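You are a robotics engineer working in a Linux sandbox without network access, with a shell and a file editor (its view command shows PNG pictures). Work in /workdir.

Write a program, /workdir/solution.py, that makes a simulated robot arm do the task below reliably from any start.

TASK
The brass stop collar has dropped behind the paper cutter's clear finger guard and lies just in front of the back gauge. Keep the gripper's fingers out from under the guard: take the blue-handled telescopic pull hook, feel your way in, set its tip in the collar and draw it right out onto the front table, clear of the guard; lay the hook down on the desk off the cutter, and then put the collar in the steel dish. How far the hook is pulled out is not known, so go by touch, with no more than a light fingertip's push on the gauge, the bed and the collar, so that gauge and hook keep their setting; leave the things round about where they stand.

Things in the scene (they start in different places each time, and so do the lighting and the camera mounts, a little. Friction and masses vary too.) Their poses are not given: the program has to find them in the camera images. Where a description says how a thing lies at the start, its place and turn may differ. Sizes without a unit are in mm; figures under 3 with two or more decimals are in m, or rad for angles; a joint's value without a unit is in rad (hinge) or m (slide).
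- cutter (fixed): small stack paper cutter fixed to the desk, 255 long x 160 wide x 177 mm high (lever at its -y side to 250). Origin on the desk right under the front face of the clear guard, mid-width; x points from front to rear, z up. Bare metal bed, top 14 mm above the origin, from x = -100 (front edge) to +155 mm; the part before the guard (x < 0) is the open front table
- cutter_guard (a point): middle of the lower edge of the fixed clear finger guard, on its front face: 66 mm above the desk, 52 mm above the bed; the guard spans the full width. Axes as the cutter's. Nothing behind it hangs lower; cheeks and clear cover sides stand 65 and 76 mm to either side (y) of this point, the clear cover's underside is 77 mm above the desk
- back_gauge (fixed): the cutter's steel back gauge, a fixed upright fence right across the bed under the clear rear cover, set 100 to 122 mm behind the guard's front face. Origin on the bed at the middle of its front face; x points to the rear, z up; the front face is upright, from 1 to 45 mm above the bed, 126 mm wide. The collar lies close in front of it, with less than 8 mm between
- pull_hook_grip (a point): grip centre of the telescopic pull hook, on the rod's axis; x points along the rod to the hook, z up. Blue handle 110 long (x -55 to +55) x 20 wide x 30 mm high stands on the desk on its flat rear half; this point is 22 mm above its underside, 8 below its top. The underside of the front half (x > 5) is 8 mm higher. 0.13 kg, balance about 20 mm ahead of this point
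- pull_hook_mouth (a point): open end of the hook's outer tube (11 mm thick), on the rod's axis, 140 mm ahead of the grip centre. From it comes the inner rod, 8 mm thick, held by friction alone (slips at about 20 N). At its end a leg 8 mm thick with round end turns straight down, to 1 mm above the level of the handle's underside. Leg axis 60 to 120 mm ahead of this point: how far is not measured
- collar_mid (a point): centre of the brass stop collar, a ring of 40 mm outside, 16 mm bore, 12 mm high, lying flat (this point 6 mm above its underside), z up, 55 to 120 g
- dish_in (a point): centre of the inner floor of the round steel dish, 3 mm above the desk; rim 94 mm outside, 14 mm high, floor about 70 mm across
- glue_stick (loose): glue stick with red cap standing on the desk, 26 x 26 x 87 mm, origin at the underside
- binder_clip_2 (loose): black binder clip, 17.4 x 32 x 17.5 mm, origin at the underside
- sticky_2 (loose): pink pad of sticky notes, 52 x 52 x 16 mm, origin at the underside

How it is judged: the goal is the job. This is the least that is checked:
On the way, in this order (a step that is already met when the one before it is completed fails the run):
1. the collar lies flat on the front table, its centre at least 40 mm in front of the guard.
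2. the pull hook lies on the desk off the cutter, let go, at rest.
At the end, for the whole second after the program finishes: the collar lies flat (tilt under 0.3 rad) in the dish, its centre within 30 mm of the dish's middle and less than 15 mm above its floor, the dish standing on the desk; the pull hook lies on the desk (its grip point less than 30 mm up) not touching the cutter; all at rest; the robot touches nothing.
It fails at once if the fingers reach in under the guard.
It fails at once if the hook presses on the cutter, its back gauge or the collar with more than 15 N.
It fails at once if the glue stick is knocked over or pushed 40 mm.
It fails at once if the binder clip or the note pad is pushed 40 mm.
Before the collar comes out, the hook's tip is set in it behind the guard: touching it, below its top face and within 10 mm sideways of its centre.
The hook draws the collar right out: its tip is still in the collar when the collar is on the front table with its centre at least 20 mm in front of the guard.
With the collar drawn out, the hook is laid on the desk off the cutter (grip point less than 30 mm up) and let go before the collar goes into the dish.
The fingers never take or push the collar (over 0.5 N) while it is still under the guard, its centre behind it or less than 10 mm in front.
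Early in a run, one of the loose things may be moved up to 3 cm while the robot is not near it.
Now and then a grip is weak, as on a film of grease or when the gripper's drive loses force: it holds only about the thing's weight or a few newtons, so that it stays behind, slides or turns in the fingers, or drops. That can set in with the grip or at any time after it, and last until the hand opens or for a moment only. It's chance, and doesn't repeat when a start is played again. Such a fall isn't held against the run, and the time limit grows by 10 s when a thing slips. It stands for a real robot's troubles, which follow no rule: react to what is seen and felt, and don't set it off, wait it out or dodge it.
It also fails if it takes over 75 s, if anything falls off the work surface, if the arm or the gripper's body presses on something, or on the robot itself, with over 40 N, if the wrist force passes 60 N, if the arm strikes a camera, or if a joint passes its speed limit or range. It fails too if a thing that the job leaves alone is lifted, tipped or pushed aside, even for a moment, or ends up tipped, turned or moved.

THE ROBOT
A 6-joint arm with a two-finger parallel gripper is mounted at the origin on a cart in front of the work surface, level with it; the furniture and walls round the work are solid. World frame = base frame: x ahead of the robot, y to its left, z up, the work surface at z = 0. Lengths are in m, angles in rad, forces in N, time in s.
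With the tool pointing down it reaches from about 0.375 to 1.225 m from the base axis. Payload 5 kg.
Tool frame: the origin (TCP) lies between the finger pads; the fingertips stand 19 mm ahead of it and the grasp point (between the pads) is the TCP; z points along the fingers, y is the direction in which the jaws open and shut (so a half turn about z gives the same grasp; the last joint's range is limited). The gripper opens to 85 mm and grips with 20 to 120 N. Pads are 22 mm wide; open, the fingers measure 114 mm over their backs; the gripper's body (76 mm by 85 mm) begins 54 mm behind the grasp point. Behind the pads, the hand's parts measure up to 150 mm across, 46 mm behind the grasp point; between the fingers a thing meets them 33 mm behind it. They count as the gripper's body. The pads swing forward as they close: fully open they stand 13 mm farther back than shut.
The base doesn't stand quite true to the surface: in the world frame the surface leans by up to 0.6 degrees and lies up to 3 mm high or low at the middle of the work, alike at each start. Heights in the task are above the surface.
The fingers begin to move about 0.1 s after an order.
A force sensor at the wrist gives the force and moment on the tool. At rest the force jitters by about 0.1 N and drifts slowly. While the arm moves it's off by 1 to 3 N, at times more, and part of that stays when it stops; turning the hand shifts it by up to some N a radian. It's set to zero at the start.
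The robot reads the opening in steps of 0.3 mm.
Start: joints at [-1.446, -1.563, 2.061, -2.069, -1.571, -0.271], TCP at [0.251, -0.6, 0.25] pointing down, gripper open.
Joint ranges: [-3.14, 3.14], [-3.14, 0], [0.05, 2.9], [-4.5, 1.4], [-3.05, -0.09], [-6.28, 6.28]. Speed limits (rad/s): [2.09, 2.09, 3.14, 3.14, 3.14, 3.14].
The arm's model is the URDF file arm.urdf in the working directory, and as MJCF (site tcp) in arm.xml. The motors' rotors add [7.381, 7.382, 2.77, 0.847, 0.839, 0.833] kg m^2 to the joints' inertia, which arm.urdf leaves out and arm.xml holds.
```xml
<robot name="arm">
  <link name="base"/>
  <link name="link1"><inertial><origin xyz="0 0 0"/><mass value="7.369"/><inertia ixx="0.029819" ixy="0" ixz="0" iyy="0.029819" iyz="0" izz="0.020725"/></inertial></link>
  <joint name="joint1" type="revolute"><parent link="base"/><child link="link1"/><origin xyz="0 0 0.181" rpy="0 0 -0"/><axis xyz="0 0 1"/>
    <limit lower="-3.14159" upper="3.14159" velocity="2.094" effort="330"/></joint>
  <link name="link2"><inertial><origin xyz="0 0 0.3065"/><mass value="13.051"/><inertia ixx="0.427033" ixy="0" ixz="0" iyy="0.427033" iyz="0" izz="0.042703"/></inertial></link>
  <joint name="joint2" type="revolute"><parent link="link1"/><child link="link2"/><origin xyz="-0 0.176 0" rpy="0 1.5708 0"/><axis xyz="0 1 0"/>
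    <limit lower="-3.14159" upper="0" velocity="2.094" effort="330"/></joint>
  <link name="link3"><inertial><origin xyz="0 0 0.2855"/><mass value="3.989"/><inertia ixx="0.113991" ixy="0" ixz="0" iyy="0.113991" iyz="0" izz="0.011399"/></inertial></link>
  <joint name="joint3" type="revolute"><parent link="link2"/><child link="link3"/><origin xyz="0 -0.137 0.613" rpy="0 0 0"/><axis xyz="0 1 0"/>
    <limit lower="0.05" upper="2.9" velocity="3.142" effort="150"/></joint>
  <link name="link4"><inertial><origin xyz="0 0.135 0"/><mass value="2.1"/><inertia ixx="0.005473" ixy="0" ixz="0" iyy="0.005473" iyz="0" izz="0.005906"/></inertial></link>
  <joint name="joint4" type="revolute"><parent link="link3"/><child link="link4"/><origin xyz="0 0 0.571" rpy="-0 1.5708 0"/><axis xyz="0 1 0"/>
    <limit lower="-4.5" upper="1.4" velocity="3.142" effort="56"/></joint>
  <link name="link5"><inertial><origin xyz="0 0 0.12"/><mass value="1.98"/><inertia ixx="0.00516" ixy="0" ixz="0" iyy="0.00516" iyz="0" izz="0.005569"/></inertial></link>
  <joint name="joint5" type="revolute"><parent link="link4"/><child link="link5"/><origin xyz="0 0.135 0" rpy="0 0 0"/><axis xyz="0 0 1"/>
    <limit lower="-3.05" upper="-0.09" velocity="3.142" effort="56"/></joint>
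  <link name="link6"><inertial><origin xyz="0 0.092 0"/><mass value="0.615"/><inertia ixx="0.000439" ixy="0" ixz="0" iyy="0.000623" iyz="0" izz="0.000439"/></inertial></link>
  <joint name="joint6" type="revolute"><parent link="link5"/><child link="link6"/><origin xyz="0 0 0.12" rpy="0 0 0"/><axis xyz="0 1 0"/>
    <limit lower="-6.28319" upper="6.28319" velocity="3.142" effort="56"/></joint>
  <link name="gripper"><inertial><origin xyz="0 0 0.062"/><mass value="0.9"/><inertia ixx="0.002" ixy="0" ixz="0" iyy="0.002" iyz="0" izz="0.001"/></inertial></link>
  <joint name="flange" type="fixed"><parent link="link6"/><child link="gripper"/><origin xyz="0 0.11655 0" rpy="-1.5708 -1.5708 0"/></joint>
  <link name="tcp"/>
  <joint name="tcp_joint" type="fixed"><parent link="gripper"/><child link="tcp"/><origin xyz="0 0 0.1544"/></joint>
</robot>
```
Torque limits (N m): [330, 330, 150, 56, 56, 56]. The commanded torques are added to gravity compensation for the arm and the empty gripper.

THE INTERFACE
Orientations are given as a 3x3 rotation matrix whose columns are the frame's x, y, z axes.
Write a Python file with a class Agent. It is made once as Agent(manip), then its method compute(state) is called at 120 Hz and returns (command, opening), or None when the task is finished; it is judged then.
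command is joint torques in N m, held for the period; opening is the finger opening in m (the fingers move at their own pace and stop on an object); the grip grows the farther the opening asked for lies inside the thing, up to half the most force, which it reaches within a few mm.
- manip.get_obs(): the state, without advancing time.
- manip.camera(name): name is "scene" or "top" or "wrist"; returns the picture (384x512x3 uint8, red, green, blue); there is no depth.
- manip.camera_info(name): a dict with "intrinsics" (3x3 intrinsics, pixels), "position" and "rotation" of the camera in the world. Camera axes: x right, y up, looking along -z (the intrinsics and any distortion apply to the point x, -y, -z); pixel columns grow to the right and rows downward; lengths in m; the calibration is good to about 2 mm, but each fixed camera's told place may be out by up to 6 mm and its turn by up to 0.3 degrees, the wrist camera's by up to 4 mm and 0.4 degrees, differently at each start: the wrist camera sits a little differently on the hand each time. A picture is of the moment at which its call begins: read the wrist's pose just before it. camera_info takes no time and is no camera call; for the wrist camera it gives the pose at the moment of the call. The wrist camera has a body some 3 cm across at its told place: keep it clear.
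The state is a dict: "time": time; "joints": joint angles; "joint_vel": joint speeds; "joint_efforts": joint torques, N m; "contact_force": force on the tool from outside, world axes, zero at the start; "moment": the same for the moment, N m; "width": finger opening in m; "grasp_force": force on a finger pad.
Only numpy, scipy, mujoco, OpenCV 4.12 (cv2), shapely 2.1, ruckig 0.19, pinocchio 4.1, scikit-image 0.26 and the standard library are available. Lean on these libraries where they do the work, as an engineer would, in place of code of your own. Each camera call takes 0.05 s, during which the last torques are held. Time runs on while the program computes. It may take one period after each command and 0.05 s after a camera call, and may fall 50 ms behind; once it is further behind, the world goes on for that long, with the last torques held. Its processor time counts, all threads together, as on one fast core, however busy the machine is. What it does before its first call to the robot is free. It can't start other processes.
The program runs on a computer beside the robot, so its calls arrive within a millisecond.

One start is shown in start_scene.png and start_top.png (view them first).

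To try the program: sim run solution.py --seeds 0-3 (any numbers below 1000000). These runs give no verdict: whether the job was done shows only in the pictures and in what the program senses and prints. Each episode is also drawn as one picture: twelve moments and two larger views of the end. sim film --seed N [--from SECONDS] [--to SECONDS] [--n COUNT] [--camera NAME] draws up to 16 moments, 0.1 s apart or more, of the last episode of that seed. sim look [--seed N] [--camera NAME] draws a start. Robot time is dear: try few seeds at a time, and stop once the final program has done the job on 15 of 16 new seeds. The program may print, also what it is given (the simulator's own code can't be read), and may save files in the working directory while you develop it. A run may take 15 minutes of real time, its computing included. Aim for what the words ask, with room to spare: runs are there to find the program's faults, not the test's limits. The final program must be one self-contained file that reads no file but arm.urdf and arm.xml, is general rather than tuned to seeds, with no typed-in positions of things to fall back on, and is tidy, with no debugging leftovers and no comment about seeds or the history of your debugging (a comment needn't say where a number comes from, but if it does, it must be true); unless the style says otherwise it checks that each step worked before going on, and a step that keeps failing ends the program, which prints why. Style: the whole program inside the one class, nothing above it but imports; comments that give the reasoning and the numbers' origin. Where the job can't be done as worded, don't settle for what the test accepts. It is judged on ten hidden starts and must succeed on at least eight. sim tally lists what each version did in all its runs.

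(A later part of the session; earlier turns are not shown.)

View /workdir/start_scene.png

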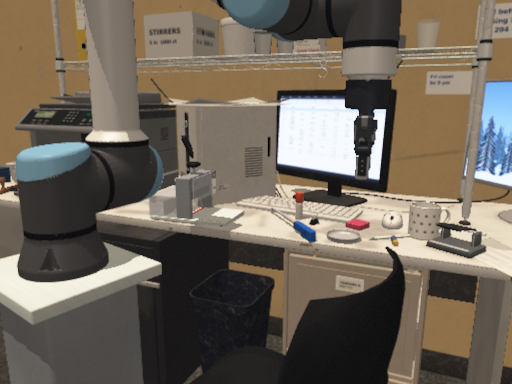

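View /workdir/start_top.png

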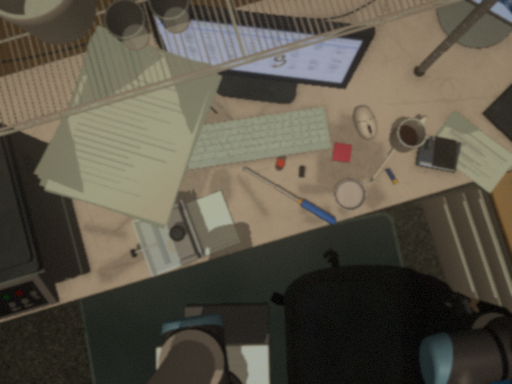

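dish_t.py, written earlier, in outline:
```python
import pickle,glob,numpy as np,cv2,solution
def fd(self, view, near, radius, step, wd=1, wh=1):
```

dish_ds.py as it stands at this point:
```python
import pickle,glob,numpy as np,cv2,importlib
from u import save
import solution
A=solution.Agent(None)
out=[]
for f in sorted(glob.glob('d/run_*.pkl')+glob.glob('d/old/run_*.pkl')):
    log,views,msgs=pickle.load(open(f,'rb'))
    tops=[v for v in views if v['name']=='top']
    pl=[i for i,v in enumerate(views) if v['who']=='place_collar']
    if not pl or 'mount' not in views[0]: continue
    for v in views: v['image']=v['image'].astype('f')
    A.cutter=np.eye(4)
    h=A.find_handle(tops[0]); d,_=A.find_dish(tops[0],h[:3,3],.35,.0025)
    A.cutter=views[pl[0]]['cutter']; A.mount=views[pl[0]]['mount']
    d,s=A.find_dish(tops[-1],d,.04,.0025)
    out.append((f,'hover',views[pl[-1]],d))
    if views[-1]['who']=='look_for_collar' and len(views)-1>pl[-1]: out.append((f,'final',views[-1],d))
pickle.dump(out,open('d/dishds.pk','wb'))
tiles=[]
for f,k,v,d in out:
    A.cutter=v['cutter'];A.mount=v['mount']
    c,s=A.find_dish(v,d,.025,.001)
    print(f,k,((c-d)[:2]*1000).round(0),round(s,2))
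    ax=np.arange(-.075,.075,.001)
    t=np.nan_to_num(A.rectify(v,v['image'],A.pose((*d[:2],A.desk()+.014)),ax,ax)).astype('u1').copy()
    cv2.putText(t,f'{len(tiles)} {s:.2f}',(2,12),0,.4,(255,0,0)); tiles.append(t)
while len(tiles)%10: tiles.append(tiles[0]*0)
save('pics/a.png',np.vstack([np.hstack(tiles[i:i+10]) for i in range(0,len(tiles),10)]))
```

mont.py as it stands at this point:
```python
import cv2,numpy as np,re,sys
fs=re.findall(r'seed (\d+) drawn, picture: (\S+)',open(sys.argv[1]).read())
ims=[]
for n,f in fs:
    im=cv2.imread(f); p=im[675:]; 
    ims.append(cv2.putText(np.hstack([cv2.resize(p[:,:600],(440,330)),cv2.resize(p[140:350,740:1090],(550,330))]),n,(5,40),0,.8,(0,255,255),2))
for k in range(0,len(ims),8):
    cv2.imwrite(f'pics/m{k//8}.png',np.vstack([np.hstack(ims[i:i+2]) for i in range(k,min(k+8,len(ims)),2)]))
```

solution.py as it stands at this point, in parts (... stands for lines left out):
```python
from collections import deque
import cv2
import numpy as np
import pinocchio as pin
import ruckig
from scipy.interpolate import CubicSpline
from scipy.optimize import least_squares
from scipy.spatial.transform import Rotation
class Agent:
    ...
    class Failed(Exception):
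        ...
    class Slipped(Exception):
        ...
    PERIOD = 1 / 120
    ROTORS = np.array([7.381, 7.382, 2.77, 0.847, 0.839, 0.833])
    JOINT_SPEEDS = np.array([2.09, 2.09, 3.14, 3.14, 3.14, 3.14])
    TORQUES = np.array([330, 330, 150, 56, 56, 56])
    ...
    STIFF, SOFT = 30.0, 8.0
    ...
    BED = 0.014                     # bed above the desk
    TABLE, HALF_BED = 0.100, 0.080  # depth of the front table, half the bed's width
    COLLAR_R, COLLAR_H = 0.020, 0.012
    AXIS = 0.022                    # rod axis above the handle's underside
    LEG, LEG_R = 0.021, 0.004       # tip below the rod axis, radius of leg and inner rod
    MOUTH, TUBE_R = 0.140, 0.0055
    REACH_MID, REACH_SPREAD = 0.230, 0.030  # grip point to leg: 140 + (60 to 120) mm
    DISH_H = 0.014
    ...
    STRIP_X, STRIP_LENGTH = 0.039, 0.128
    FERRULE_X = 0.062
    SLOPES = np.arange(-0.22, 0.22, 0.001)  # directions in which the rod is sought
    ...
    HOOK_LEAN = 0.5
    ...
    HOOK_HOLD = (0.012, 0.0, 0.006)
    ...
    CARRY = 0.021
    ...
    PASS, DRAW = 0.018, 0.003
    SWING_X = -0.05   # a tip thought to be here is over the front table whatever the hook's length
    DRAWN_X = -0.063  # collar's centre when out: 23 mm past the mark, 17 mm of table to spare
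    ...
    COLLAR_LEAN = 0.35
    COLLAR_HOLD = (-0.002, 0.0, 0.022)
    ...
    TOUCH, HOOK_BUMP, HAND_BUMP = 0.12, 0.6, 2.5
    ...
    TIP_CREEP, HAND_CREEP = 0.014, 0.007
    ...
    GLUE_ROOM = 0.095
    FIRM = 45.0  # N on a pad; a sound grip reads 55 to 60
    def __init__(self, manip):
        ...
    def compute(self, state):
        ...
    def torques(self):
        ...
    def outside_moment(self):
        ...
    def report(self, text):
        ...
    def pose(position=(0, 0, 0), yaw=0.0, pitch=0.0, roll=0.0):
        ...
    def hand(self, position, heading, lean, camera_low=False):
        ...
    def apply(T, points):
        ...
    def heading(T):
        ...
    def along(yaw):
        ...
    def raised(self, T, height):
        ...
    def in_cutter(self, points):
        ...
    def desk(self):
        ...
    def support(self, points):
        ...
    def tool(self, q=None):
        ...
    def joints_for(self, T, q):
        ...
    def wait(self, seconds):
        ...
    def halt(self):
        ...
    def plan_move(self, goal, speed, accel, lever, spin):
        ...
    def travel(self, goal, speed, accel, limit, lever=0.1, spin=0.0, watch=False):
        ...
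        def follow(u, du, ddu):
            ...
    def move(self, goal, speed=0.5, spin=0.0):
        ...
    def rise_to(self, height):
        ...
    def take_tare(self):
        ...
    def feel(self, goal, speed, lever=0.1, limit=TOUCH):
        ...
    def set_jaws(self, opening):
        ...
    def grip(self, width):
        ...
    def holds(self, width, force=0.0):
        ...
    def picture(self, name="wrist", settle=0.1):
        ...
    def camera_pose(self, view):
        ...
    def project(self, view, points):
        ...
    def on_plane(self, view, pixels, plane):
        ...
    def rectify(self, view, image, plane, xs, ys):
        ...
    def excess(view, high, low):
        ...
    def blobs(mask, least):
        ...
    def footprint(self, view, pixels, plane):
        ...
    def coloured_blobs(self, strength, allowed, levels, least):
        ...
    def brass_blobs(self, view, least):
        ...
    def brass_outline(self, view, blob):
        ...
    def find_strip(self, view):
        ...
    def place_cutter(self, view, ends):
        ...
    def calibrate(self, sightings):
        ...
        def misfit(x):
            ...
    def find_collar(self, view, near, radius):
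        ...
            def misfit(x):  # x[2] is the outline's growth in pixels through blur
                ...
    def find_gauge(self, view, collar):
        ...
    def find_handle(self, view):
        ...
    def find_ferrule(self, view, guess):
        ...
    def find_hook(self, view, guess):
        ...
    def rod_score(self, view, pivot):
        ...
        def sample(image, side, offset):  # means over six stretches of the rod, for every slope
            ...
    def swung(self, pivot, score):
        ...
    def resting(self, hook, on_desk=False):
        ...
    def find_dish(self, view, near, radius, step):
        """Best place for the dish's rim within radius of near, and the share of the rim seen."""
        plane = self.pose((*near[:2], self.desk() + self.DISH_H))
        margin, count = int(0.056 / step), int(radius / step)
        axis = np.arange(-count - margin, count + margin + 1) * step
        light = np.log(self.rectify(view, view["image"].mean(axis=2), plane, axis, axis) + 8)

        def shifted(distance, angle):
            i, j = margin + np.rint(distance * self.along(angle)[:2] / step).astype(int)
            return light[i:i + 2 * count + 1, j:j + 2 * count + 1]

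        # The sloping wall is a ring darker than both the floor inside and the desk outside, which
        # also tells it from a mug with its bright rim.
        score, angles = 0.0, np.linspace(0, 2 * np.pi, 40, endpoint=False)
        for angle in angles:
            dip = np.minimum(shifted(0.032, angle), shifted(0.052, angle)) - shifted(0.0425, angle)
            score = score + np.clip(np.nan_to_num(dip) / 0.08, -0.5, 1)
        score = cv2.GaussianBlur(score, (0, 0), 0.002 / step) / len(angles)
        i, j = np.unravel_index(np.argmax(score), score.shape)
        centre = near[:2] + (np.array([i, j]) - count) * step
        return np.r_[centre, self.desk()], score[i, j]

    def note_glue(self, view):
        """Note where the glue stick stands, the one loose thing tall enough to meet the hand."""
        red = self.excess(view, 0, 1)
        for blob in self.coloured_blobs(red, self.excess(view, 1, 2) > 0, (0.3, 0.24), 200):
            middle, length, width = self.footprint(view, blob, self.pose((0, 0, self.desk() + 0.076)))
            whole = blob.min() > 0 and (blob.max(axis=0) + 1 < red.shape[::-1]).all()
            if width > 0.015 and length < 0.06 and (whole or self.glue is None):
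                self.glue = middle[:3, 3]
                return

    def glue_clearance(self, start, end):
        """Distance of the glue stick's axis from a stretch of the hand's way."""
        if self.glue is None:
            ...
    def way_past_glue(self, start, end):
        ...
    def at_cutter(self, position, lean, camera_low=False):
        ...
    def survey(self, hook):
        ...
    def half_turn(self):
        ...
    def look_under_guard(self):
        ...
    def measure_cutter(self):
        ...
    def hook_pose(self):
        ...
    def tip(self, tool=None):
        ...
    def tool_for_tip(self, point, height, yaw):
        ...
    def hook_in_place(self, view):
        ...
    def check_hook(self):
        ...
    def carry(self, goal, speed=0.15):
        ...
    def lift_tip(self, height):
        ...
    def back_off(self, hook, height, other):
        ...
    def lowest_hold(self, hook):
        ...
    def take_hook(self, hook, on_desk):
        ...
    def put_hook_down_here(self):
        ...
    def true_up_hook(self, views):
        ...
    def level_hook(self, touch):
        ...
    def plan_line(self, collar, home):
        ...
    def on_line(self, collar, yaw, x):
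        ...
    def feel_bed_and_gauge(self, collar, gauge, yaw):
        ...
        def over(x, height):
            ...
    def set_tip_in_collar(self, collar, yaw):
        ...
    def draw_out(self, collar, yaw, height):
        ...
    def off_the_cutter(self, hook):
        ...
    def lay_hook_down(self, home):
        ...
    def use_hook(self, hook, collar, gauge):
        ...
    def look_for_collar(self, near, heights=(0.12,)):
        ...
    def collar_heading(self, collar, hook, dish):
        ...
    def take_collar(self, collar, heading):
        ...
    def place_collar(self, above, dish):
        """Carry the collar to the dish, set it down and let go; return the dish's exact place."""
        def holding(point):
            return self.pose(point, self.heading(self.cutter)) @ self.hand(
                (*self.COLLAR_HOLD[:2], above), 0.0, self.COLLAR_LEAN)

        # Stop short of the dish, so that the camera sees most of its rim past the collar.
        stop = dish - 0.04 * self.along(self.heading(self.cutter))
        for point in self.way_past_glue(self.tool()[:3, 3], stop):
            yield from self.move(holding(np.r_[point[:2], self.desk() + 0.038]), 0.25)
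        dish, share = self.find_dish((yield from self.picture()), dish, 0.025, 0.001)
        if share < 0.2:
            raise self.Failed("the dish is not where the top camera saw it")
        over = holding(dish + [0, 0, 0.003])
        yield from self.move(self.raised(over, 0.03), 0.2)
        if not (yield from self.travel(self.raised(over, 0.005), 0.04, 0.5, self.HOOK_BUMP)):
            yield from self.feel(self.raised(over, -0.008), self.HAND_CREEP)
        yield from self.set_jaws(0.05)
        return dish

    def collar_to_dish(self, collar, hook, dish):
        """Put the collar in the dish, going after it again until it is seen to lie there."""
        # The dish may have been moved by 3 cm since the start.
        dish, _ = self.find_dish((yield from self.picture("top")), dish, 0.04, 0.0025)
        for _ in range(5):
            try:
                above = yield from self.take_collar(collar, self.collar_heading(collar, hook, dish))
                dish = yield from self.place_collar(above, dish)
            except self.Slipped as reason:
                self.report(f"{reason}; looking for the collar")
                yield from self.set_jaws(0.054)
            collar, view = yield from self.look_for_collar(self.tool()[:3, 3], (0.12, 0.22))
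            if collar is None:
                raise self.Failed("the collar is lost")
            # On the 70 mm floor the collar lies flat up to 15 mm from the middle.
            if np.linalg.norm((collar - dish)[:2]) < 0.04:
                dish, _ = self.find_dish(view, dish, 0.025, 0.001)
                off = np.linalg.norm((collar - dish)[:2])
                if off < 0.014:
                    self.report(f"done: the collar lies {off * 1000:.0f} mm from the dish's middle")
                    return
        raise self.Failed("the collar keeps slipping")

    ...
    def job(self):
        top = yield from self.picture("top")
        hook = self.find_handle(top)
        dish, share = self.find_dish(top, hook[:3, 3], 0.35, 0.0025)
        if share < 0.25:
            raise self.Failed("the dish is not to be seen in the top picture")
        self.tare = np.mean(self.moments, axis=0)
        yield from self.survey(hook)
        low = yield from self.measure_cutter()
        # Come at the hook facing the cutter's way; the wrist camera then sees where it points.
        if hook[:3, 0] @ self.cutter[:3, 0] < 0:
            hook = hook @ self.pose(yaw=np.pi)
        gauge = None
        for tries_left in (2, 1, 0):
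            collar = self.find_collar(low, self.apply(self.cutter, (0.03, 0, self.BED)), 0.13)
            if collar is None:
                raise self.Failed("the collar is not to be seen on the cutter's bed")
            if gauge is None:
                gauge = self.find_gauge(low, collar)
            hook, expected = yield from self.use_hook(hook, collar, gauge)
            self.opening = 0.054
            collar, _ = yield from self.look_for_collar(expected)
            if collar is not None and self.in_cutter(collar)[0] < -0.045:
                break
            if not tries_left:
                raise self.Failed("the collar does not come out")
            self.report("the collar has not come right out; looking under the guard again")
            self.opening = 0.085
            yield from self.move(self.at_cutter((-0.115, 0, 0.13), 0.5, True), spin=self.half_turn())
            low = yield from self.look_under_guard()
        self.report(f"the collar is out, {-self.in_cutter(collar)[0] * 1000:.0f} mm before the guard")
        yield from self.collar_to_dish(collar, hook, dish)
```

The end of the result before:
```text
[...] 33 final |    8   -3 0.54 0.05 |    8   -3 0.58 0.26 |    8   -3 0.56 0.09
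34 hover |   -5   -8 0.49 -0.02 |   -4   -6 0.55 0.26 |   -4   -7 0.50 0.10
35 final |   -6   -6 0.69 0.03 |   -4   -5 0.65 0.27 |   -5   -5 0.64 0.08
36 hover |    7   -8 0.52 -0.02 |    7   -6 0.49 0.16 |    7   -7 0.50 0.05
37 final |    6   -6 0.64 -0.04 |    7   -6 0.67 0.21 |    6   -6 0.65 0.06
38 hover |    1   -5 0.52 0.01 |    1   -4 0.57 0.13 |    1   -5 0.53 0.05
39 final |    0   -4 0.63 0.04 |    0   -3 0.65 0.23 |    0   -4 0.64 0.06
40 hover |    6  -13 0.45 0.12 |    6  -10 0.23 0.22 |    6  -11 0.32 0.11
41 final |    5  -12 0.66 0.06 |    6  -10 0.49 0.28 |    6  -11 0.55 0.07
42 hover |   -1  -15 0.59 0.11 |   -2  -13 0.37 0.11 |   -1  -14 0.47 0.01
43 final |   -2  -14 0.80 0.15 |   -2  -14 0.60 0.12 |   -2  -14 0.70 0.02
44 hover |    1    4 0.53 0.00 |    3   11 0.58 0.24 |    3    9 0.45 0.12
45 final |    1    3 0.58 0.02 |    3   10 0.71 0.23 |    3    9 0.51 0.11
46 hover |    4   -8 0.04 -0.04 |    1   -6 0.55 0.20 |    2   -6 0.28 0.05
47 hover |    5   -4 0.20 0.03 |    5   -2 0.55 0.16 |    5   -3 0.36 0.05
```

```bash
cd /workdir; cat > dish_t2.py <<'E'
from dish_t import *
tops=[]
for f in sorted(glob.glob('d/run_*.pkl')+glob.glob('d/old/run_*.pkl')):
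    tops+=[(f,v) for v in pickle.load(open(f,'rb'))[1] if v['name']=='top'][:1]
for f in sorted(glob.glob('d/snap*.pkl')+glob.glob('d/s3/*.pkl')):
    o=pickle.load(open(f,'rb'))[1]
    if 'top' in o: tops.append((f,dict(o['top'][0],image=o['top'][1],name='top')))
for f,v in tops:
    v['image']=v['image'].astype('f'); A.cutter=np.eye(4)
    h=A.find_handle(v)
    r=[fd(A,v,h[:3,3],.35,.0025,*w) for w in ((1,0),(0,1),(1,1))]
    d=r[0][0]
    print(f[-10:],*['| %4.0f %4.0f %.2f %.2f'%(*((c-d)[:2]*1000),s,s2) for c,s,s2 in r])
E
python dish_t2.py
```

```text
_11937.pkl |    0    0 0.85 0.25 |    0   -2 0.96 0.49 |    0    0 0.88 0.18
_15414.pkl |    0    0 0.77 0.22 |    0   -5 0.91 0.48 |    0   -3 0.82 0.19
_18614.pkl |    0    0 0.68 0.18 |    0   -3 0.91 0.45 |    0   -3 0.77 0.18
_19192.pkl |    0    0 0.87 0.28 |    0   -3 0.84 0.47 |    0   -3 0.83 0.20
_20297.pkl |    0    0 0.89 0.20 |    0   -3 0.61 0.43 |    0    0 0.74 0.19
_32548.pkl |    0    0 0.68 0.19 |    0   -2 0.96 0.61 |    0    0 0.79 0.22
_32807.pkl |    0    0 0.89 0.20 |    0   -3 0.80 0.49 |    0    0 0.82 0.18
_64827.pkl |    0    0 0.77 0.23 |    2   -2 0.83 0.48 |    0    0 0.75 0.18
_65531.pkl |    0    0 0.48 0.19 |    5    3 0.79 0.54 |    2    3 0.56 0.21
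n_7470.pkl |    0    0 0.64 0.23 |    0   -3 0.94 0.46 |    0    0 0.79 0.16
_75248.pkl |    0    0 0.90 0.18 |    0    0 0.59 0.40 |    0    0 0.75 0.18
_75482.pkl |    0    0 0.65 0.21 |    2   -5 0.89 0.62 |    0   -2 0.71 0.23
_76085.pkl |    0    0 0.60 0.25 |    2   -5 0.70 0.48 |    0   -3 0.58 0.18
_76108.pkl |    0    0 0.77 0.19 |    2   -3 0.96 0.66 |    2    0 0.84 0.22
_76189.pkl |    0    0 0.94 0.20 |    3    0 0.68 0.53 |    0    0 0.80 0.20
_78039.pkl |    0    0 0.74 0.19 |    3    0 0.86 0.45 |    3    0 0.80 0.14
_79780.pkl |    0    0 0.64 0.16 |    7    0 0.71 0.39 |    5    0 0.54 0.16
_81095.pkl |    0    0 0.60 0.27 |    0   -3 0.82 0.43 |    0    0 0.69 0.23
_87048.pkl |    0    0 0.92 0.23 |    0   -3 0.88 0.45 |    0    0 0.90 0.14
_87628.pkl |    0    0 0.93 0.23 |   -3   -3 0.85 0.55 |   -3    0 0.87 0.20
_91440.pkl |    0    0 0.87 0.27 |    2   -3 0.93 0.56 |    0   -3 0.88 0.22
n_9146.pkl |    0    0 0.76 0.24 |    0   -2 0.91 0.52 |    0    0 0.83 0.17
_91822.pkl |    0    0 0.93 0.25 |    0   -3 0.89 0.54 |    0    0 0.87 0.25
_92891.pkl |    0    0 0.88 0.27 |    3   -3 0.80 0.56 |    0   -3 0.79 0.22
_95524.pkl |    0    0 0.95 0.22 | -115 -103 0.52 0.52 |    0    0 0.69 0.19
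n_9671.pkl |    0    0 0.75 0.20 |    3    3 0.72 0.48 |    0    0 0.72 0.17
_98593.pkl |    0    0 0.42 0.27 |    2    5 0.91 0.45 |    2    5 0.60 0.23
_24213.pkl |    0    0 0.63 0.19 |    0   -5 0.89 0.48 |    0   -3 0.74 0.16
_55545.pkl |    0    0 0.50 0.31 |   -2   -5 0.89 0.48 |   -2   -3 0.67 0.23
_64734.pkl |    0    0 0.61 0.24 |    0   -2 0.86 0.44 |    0   -2 0.69 0.19
313703.pkl |    0    0 0.61 0.23 |    0   -3 0.87 0.44 |    0   -3 0.69 0.19
733334.pkl |    0    0 0.49 0.31 |   -3   -3 0.88 0.43 |    0    0 0.65 0.23
200046.pkl |    0    0 0.64 0.18 |    0   -5 0.89 0.36 |    0   -3 0.73 0.14
391060.pkl |    0    0 0.76 0.23 |    2    0 0.85 0.37 |    0    0 0.77 0.21
635406.pkl |    0    0 0.82 0.27 |    3    0 0.67 0.56 |    0    0 0.71 0.21
281835.pkl |    0    0 0.79 0.24 |    0   -2 0.85 0.54 |    0    0 0.77 0.21
160207.pkl |    0    0 0.84 0.19 |    0    0 0.63 0.55 |    0    0 0.73 0.23
524607.pkl |    0    0 0.86 0.24 |    2   -3 0.79 0.48 |    0   -3 0.81 0.19
922789.pkl |    0    0 0.92 0.19 |    0    0 0.83 0.59 |    0    0 0.87 0.20
654038.pkl |    0    0 0.75 0.18 |    0    0 0.86 0.44 |    0    0 0.81 0.16
983357.pkl |    0    0 0.61 0.26 |    2   -3 0.97 0.53 |    0    0 0.78 0.26
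722884.pkl |    0    0 0.69 0.19 |    0   -3 0.81 0.48 |    0   -3 0.74 0.22
091617.pkl |    0    0 0.75 0.23 |    0   -3 0.97 0.54 |    0    0 0.84 0.20
612084.pkl |    0    0 0.67 0.23 |    3    5 0.90 0.44 |    3    3 0.70 0.16
443966.pkl |    0    0 0.75 0.30 |   -5   -3 0.82 0.47 |    0    0 0.69 0.27
093290.pkl |    0    0 0.76 0.18 |    0    0 0.73 0.53 |    0    0 0.74 0.18
842833.pkl |    0    0 0.87 0.21 |    0    0 0.84 0.53 |    0    0 0.85 0.18
325932.pkl |    0    0 0.78 0.29 |    0    0 0.74 0.59 |    0    0 0.76 0.25
045797.pkl |    0    0 0.90 0.23 |    0    0 0.89 0.56 |    0    0 0.90 0.22
768129.pkl |    0    0 0.88 0.16 |    0   -3 0.81 0.49 |    0    0 0.82 0.22
586181.pkl |    0    0 0.42 0.26 |   -5   -3 0.77 0.44 |   -3    0 0.52 0.22
441002.pkl |    0    0 0.93 0.18 |   -2   -3 0.84 0.51 |    0    0 0.87 0.19
558295.pkl |    0    0 0.52 0.23 |    3   -3 0.92 0.57 |    3    0 0.70 0.19
262250.pkl |    0    0 0.82 0.28 |    2   -3 0.92 0.54 |    0    0 0.84 0.22
715042.pkl |    0    0 0.89 0.18 |   -2    0 0.60 0.42 |    0    0 0.74 0.18
170300.pkl |    0    0 0.72 0.16 |    3   -3 0.82 0.56 |    0   -3 0.75 0.18
909681.pkl |    0    0 0.47 0.19 |    5    5 0.81 0.47 |    5    3 0.56 0.22
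149969.pkl |    0    0 0.77 0.23 |    3   -3 0.75 0.48 |    0   -3 0.73 0.16
705293.pkl |    0    0 0.59 0.18 |    0   -3 0.91 0.59 |    0    0 0.74 0.24
781587.pkl |    0    0 0.53 0.19 |    0    0 0.86 0.52 |    0    0 0.70 0.17
659660.pkl |    0    0 0.68 0.17 |    0   -3 0.90 0.39 |    0   -3 0.77 0.20
483799.pkl |    0    0 0.79 0.21 |   -3    0 0.82 0.46 |   -3    0 0.80 0.24
432842.pkl |    0    0 0.88 0.26 |    2   -3 0.93 0.52 |    0    0 0.87 0.20
470322.pkl |    0    0 0.66 0.21 |    3   -5 0.92 0.51 |    3    0 0.75 0.22
918059.pkl |    0    0 0.92 0.23 |    2    0 0.95 0.56 |    0    0 0.91 0.26
369848.pkl |    0    0 0.57 0.19 |    0   -3 0.94 0.49 |    0   -3 0.74 0.16
465290.pkl |    0    0 0.58 0.20 |   -2   -5 0.81 0.53 |   -2   -5 0.59 0.21
099218.pkl |    0    0 0.88 0.20 |   -3   -3 0.88 0.50 |   -3   -3 0.88 0.18
559118.pkl |    0    0 0.86 0.23 |    0    3 0.91 0.47 |    0    0 0.86 0.19
274542.pkl |    0    0 0.82 0.18 |    2   -2 0.80 0.51 |    2    0 0.78 0.18
735666.pkl |    0    0 0.80 0.17 |    3   -2 0.85 0.53 |    0   -2 0.81 0.22
516060.pkl |    0    0 0.83 0.21 |    0   -3 0.89 0.37 |    0    0 0.82 0.17
792883.pkl |    0    0 0.93 0.23 |   -2    0 0.83 0.45 |   -2    0 0.87 0.20
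136883.pkl |    0    0 0.54 0.29 |    7    0 0.87 0.44 |    5    0 0.61 0.19
379933.pkl |    0    0 0.47 0.22 |    7   -5 0.76 0.44 |    5   -3 0.50 0.19
152125.pkl |    0    0 0.68 0.22 |    0   -2 0.97 0.58 |    0    0 0.81 0.20
468664.pkl |    0    0 0.43 0.22 |    0   -3 0.71 0.38 |    0    0 0.54 0.15
245900.pkl |    0    0 0.93 0.23 |    0   -3 0.91 0.56 |    0    0 0.92 0.21
714512.pkl |    0    0 0.73 0.27 |    0   -3 0.93 0.58 |    0    0 0.79 0.26
843519.pkl |    0    0 0.76 0.24 |    5   -3 0.86 0.42 |    3    0 0.76 0.17
253394.pkl |    0    0 0.75 0.22 |    2   -5 0.90 0.57 |    0   -3 0.80 0.26
890469.pkl |    0    0 0.59 0.26 |    0   -3 0.83 0.45 |    0    0 0.68 0.24
161056.pkl |    0    0 0.92 0.23 |    0   -3 0.87 0.42 |    0    0 0.89 0.16
009323.pkl |    0    0 0.88 0.19 |    0   -3 0.60 0.44 |    0    0 0.73 0.20
709419.pkl |    0    0 0.75 0.21 |    0    3 0.71 0.54 |    0    0 0.72 0.16
275886.pkl |    0    0 0.93 0.23 |   -3   -3 0.83 0.54 |    0    0 0.87 0.20
890188.pkl |    0    0 0.93 0.26 |    0   -3 0.89 0.55 |    0   -3 0.87 0.25
367450.pkl |    0    0 0.87 0.28 |    0   -3 0.86 0.49 |    0   -3 0.84 0.21
372123.pkl |    0    0 0.92 0.21 |    2    0 0.70 0.53 |    2    0 0.81 0.20
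```

```bash
cd /workdir; python - <<'E'
s=open('solution.py').read()
a=s.index('        light = np.log(self.rectify(view, view["image"].mean(axis=2), plane, axis, axis) + 8)')
b=s.index('    def note_glue')
s=s[:a]+'''        light = np.log(self.rectify(view, view["image"].mean(axis=2), plane, axis, axis) + 8)
        blue = self.rectify(view, self.excess(view, 2, 0), plane, axis, axis)

        def at(image, distance, angle):
            i, j = margin + np.rint(distance * self.along(angle)[:2] / step).astype(int)
            return image[i:i + 2 * count + 1, j:j + 2 * count + 1]

        # Two cues count equally. The sloping wall is a ring darker than both the floor inside and
        # the desk outside, which tells it from a mug but fades in deep shadow. And the steel is
        # bluer than the desk, which holds in any light but is true of other things too.
        score, angles = 0.0, np.linspace(0, 2 * np.pi, 40, endpoint=False)
        for angle in angles:
            dip = np.minimum(at(light, 0.032, angle), at(light, 0.052, angle)) - at(light, 0.0425, angle)
            tint = at(blue, 0.045, angle) - at(blue, 0.0495, angle)
            score = (score + np.clip(np.nan_to_num(dip) / 0.08, -0.5, 1)
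                     + np.clip(np.nan_to_num(tint) / 0.02, -1, 1))
        score = cv2.GaussianBlur(score, (0, 0), 0.002 / step) / (2 * len(angles))
        i, j = np.unravel_index(np.argmax(score), score.shape)
        centre = near[:2] + (np.array([i, j]) - count) * step
        return np.r_[centre, self.desk()], score[i, j]

    def refine_dish(self, view, dish):
        """The dish's place from a wrist view, which is better than the top camera's by about 1 cm."""
        seen, share = self.find_dish(view, dish, 0.025, 0.001)
        if share > 0.15:  # chance alone scores about 0.1
            return seen
        self.report("the dish's rim is faint in the wrist picture; going by where it was last seen")
        return dish

'''+s[b:]
s=s.replace('''        dish, share = self.find_dish((yield from self.picture()), dish, 0.025, 0.001)
        if share < 0.2:
            raise self.Failed("the dish is not where the top camera saw it")
''','''        dish = self.refine_dish((yield from self.picture()), dish)
''')
s=s.replace('''                dish, _ = self.find_dish(view, dish, 0.025, 0.001)
''','''                dish = self.refine_dish(view, dish)
''')
s=s.replace('''        if share < 0.25:
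            raise self.Failed("the dish is not''','''        if share < 0.3:  # the dish scores 0.5 or more, other things less than 0.3
            raise self.Failed("the dish is not''')
open('solution.py','w').write(s)
E
python dish_ds.py | awk '{print $NF}' | sort -n | head -5; sed -i 's/r=\[fd(A,v,h\[:3,3\],.35,.0025,\*w) for w in ((1,0),(0,1),(1,1))\]/r=[fd(A,v,h[:3,3],.35,.0025,1,1),(*A.find_dish(v,h[:3,3],.35,.0025),0)]/' dish_t2.py; python dish_t2.py | sort -k10 -n | head -5;python dish_t2.py | awk '{print $8,$9}' | sort | uniq -c
sim run solution.py --seeds 8000-8015 > final.txt; grep -v "drawn, pic" final.txt; python mont.py final.txt; sim tally | tail -1
```

```text
0.13
0.29
0.33
0.35
0.37
379933.pkl |    0    0 0.50 0.19 |    0    0 0.48 0.00
586181.pkl |    0    0 0.52 0.22 |    0    0 0.49 0.00
468664.pkl |    0    0 0.54 0.15 |    0    0 0.50 0.00
_79780.pkl |    0    0 0.54 0.16 |   -5    0 0.51 0.00
_65531.pkl |    0    0 0.56 0.21 |    0    0 0.52 0.00
      1 -3 0
      1 -5 0
      1 0 -3
     85 0 0
      1 2 0
seed 8000: ran (43.49 s, 0.06 s of it while the program computed)
  peaks (forces smoothed over 0.04 s; joint_speed as a share of its limit): {'wrist_N': 5.33, 'joint_speed': 0.7}
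  printed:
     19.5 s  gauge felt: the hook is pulled out 94 mm
     31.6 s  the collar is out, 64 mm before the guard
     42.2 s  done: the collar lies 1 mm from the dish's middle
seed 8001: ran (51.97 s, 0.12 s of it while the program computed)
  peaks (forces smoothed over 0.04 s; joint_speed as a share of its limit): {'wrist_N': 7.8, 'joint_speed': 0.7}
  printed:
      9.1 s  poor grip: 0.020 m, 5 N
     11.1 s  the grip has failed; taking the hook again
     22.2 s  gauge felt: the hook is pulled out 112 mm
     34.4 s  the collar is out, 70 mm before the guard
     38.4 s  poor grip: 0.040 m, 11 N
     38.4 s  the collar is not held firmly; looking for the collar
     50.7 s  done: the collar lies 1 mm from the dish's middle
seed 8002: ran (42.48 s)
  peaks (forces smoothed over 0.04 s; joint_speed as a share of its limit): {'wrist_N': 5.43, 'joint_speed': 0.7}
  printed:
     18.4 s  gauge felt: the hook is pulled out 104 mm
     30.3 s  the collar is out, 63 mm before the guard
     41.2 s  done: the collar lies 1 mm from the dish's middle
seed 8003: ran (41.73 s)
  peaks (forces smoothed over 0.04 s; joint_speed as a share of its limit): {'wrist_N': 5.62, 'joint_speed': 0.7}
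  printed:
     17.8 s  gauge felt: the hook is pulled out 111 mm
     29.7 s  the collar is out, 62 mm before the guard
     40.4 s  done: the collar lies 1 mm from the dish's middle
seed 8004: ran (42.73 s)
  peaks (forces smoothed over 0.04 s; joint_speed as a share of its limit): {'wrist_N': 5.75, 'joint_speed': 0.7}
  printed:
     18.8 s  gauge felt: the hook is pulled out 96 mm
     30.5 s  the collar is out, 62 mm before the guard
     41.4 s  done: the collar lies 1 mm from the dish's middle
seed 8005: ran (42.06 s, 0.06 s of it while the program computed)
  peaks (forces smoothed over 0.04 s; joint_speed as a share of its limit): {'wrist_N': 5.48, 'joint_speed': 0.7}
  printed:
     17.6 s  gauge felt: the hook is pulled out 118 mm
     29.7 s  the collar is out, 64 mm before the guard
     40.8 s  done: the collar lies 1 mm from the dish's middle
seed 8006: ran (44.73 s, 0.08 s of it while the program computed)
  peaks (forces smoothed over 0.04 s; joint_speed as a share of its limit): {'wrist_N': 4.59, 'joint_speed': 0.7}
  printed:
     21.3 s  gauge felt: the hook is pulled out 63 mm
     32.8 s  the collar is out, 63 mm before the guard
     43.4 s  done: the collar lies 2 mm from the dish's middle
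seed 8007: ran (41.7 s, 0.05 s of it while the program computed)
  peaks (forces smoothed over 0.04 s; joint_speed as a share of its limit): {'wrist_N': 5.14, 'joint_speed': 0.7}
  printed:
     17.4 s  gauge felt: the hook is pulled out 121 mm
     29.4 s  the collar is out, 66 mm before the guard
     40.4 s  done: the collar lies 1 mm from the dish's middle
seed 8008: ran (48.97 s)
  peaks (forces smoothed over 0.04 s; joint_speed as a share of its limit): {'wrist_N': 6.05, 'joint_speed': 0.7}
  printed:
      9.9 s  the grip has failed; taking the hook again
     25.2 s  gauge felt: the hook is pulled out 67 mm
     36.9 s  the collar is out, 63 mm before the guard
     47.7 s  done: the collar lies 1 mm from the dish's middle
seed 8009: ran (6.74 s, 0.1 s of it while the program computed)
  peaks (forces smoothed over 0.04 s; joint_speed as a share of its limit): {'wrist_N': 5.42, 'joint_speed': 0.7}
  printed:
      5.4 s  giving up: the views of the cutter disagree by 5 pixels
seed 8010: ran (42.58 s, 0.07 s of it while the program computed)
  peaks (forces smoothed over 0.04 s; joint_speed as a share of its limit): {'wrist_N': 5.35, 'joint_speed': 0.7}
  printed:
     18.9 s  gauge felt: the hook is pulled out 93 mm
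     30.5 s  the collar is out, 62 mm before the guard
     41.3 s  done: the collar lies 2 mm from the dish's middle
seed 8011: ran (44.85 s, 0.1 s of it while the program computed)
  peaks (forces smoothed over 0.04 s; joint_speed as a share of its limit): {'wrist_N': 5.35, 'joint_speed': 0.7}
  printed:
     20.9 s  gauge felt: the hook is pulled out 70 mm
     32.6 s  the collar is out, 65 mm before the guard
     43.5 s  done: the collar lies 1 mm from the dish's middle
seed 8012: ran (48.7 s, 0.08 s of it while the program computed)
  peaks (forces smoothed over 0.04 s; joint_speed as a share of its limit): {'wrist_N': 6.19, 'joint_speed': 0.7}
  printed:
     10.2 s  the grip has failed; taking the hook again
     13.4 s  poor grip: 0.019 m, 27 N
     14.9 s  poor grip: 0.020 m, 3 N
     24.9 s  gauge felt: the hook is pulled out 116 mm
     36.6 s  the collar is out, 63 mm before the guard
     47.4 s  done: the collar lies 1 mm from the dish's middle
seed 8013: ran (42.96 s, 0.05 s of it while the program computed)
  peaks (forces smoothed over 0.04 s; joint_speed as a share of its limit): {'wrist_N': 5.59, 'joint_speed': 0.7}
  printed:
     18.7 s  gauge felt: the hook is pulled out 104 mm
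     30.8 s  the collar is out, 66 mm before the guard
     37.5 s  the dish's rim is faint in the wrist picture; going by where it was last seen
     41.7 s  done: the collar lies 8 mm from the dish's middle
seed 8014: ran (43.99 s, 0.07 s of it while the program computed)
  peaks (forces smoothed over 0.04 s; joint_speed as a share of its limit): {'wrist_N': 5.7, 'joint_speed': 0.7}
  printed:
     20.1 s  gauge felt: the hook is pulled out 84 mm
     32.0 s  the collar is out, 62 mm before the guard
     42.7 s  done: the collar lies 1 mm from the dish's middle
seed 8015: ran (44.73 s, 0.07 s of it while the program computed)
  peaks (forces smoothed over 0.04 s; joint_speed as a share of its limit): {'wrist_N': 5.27, 'joint_speed': 0.7}
  printed:
     20.6 s  gauge felt: the hook is pulled out 76 mm
     32.5 s  the collar is out, 62 mm before the guard
     43.4 s  done: the collar lies 2 mm from the dish's middle
16 run
version 26, solution.py as it stands: 16 runs, on seeds 8000-8015; peak wrist force 8 N, highest fall 0 mm, largest shift of a thing to be left alone 0 mm
```

View /workdir/pics/m0.png

View /workdir/pics/m1.png

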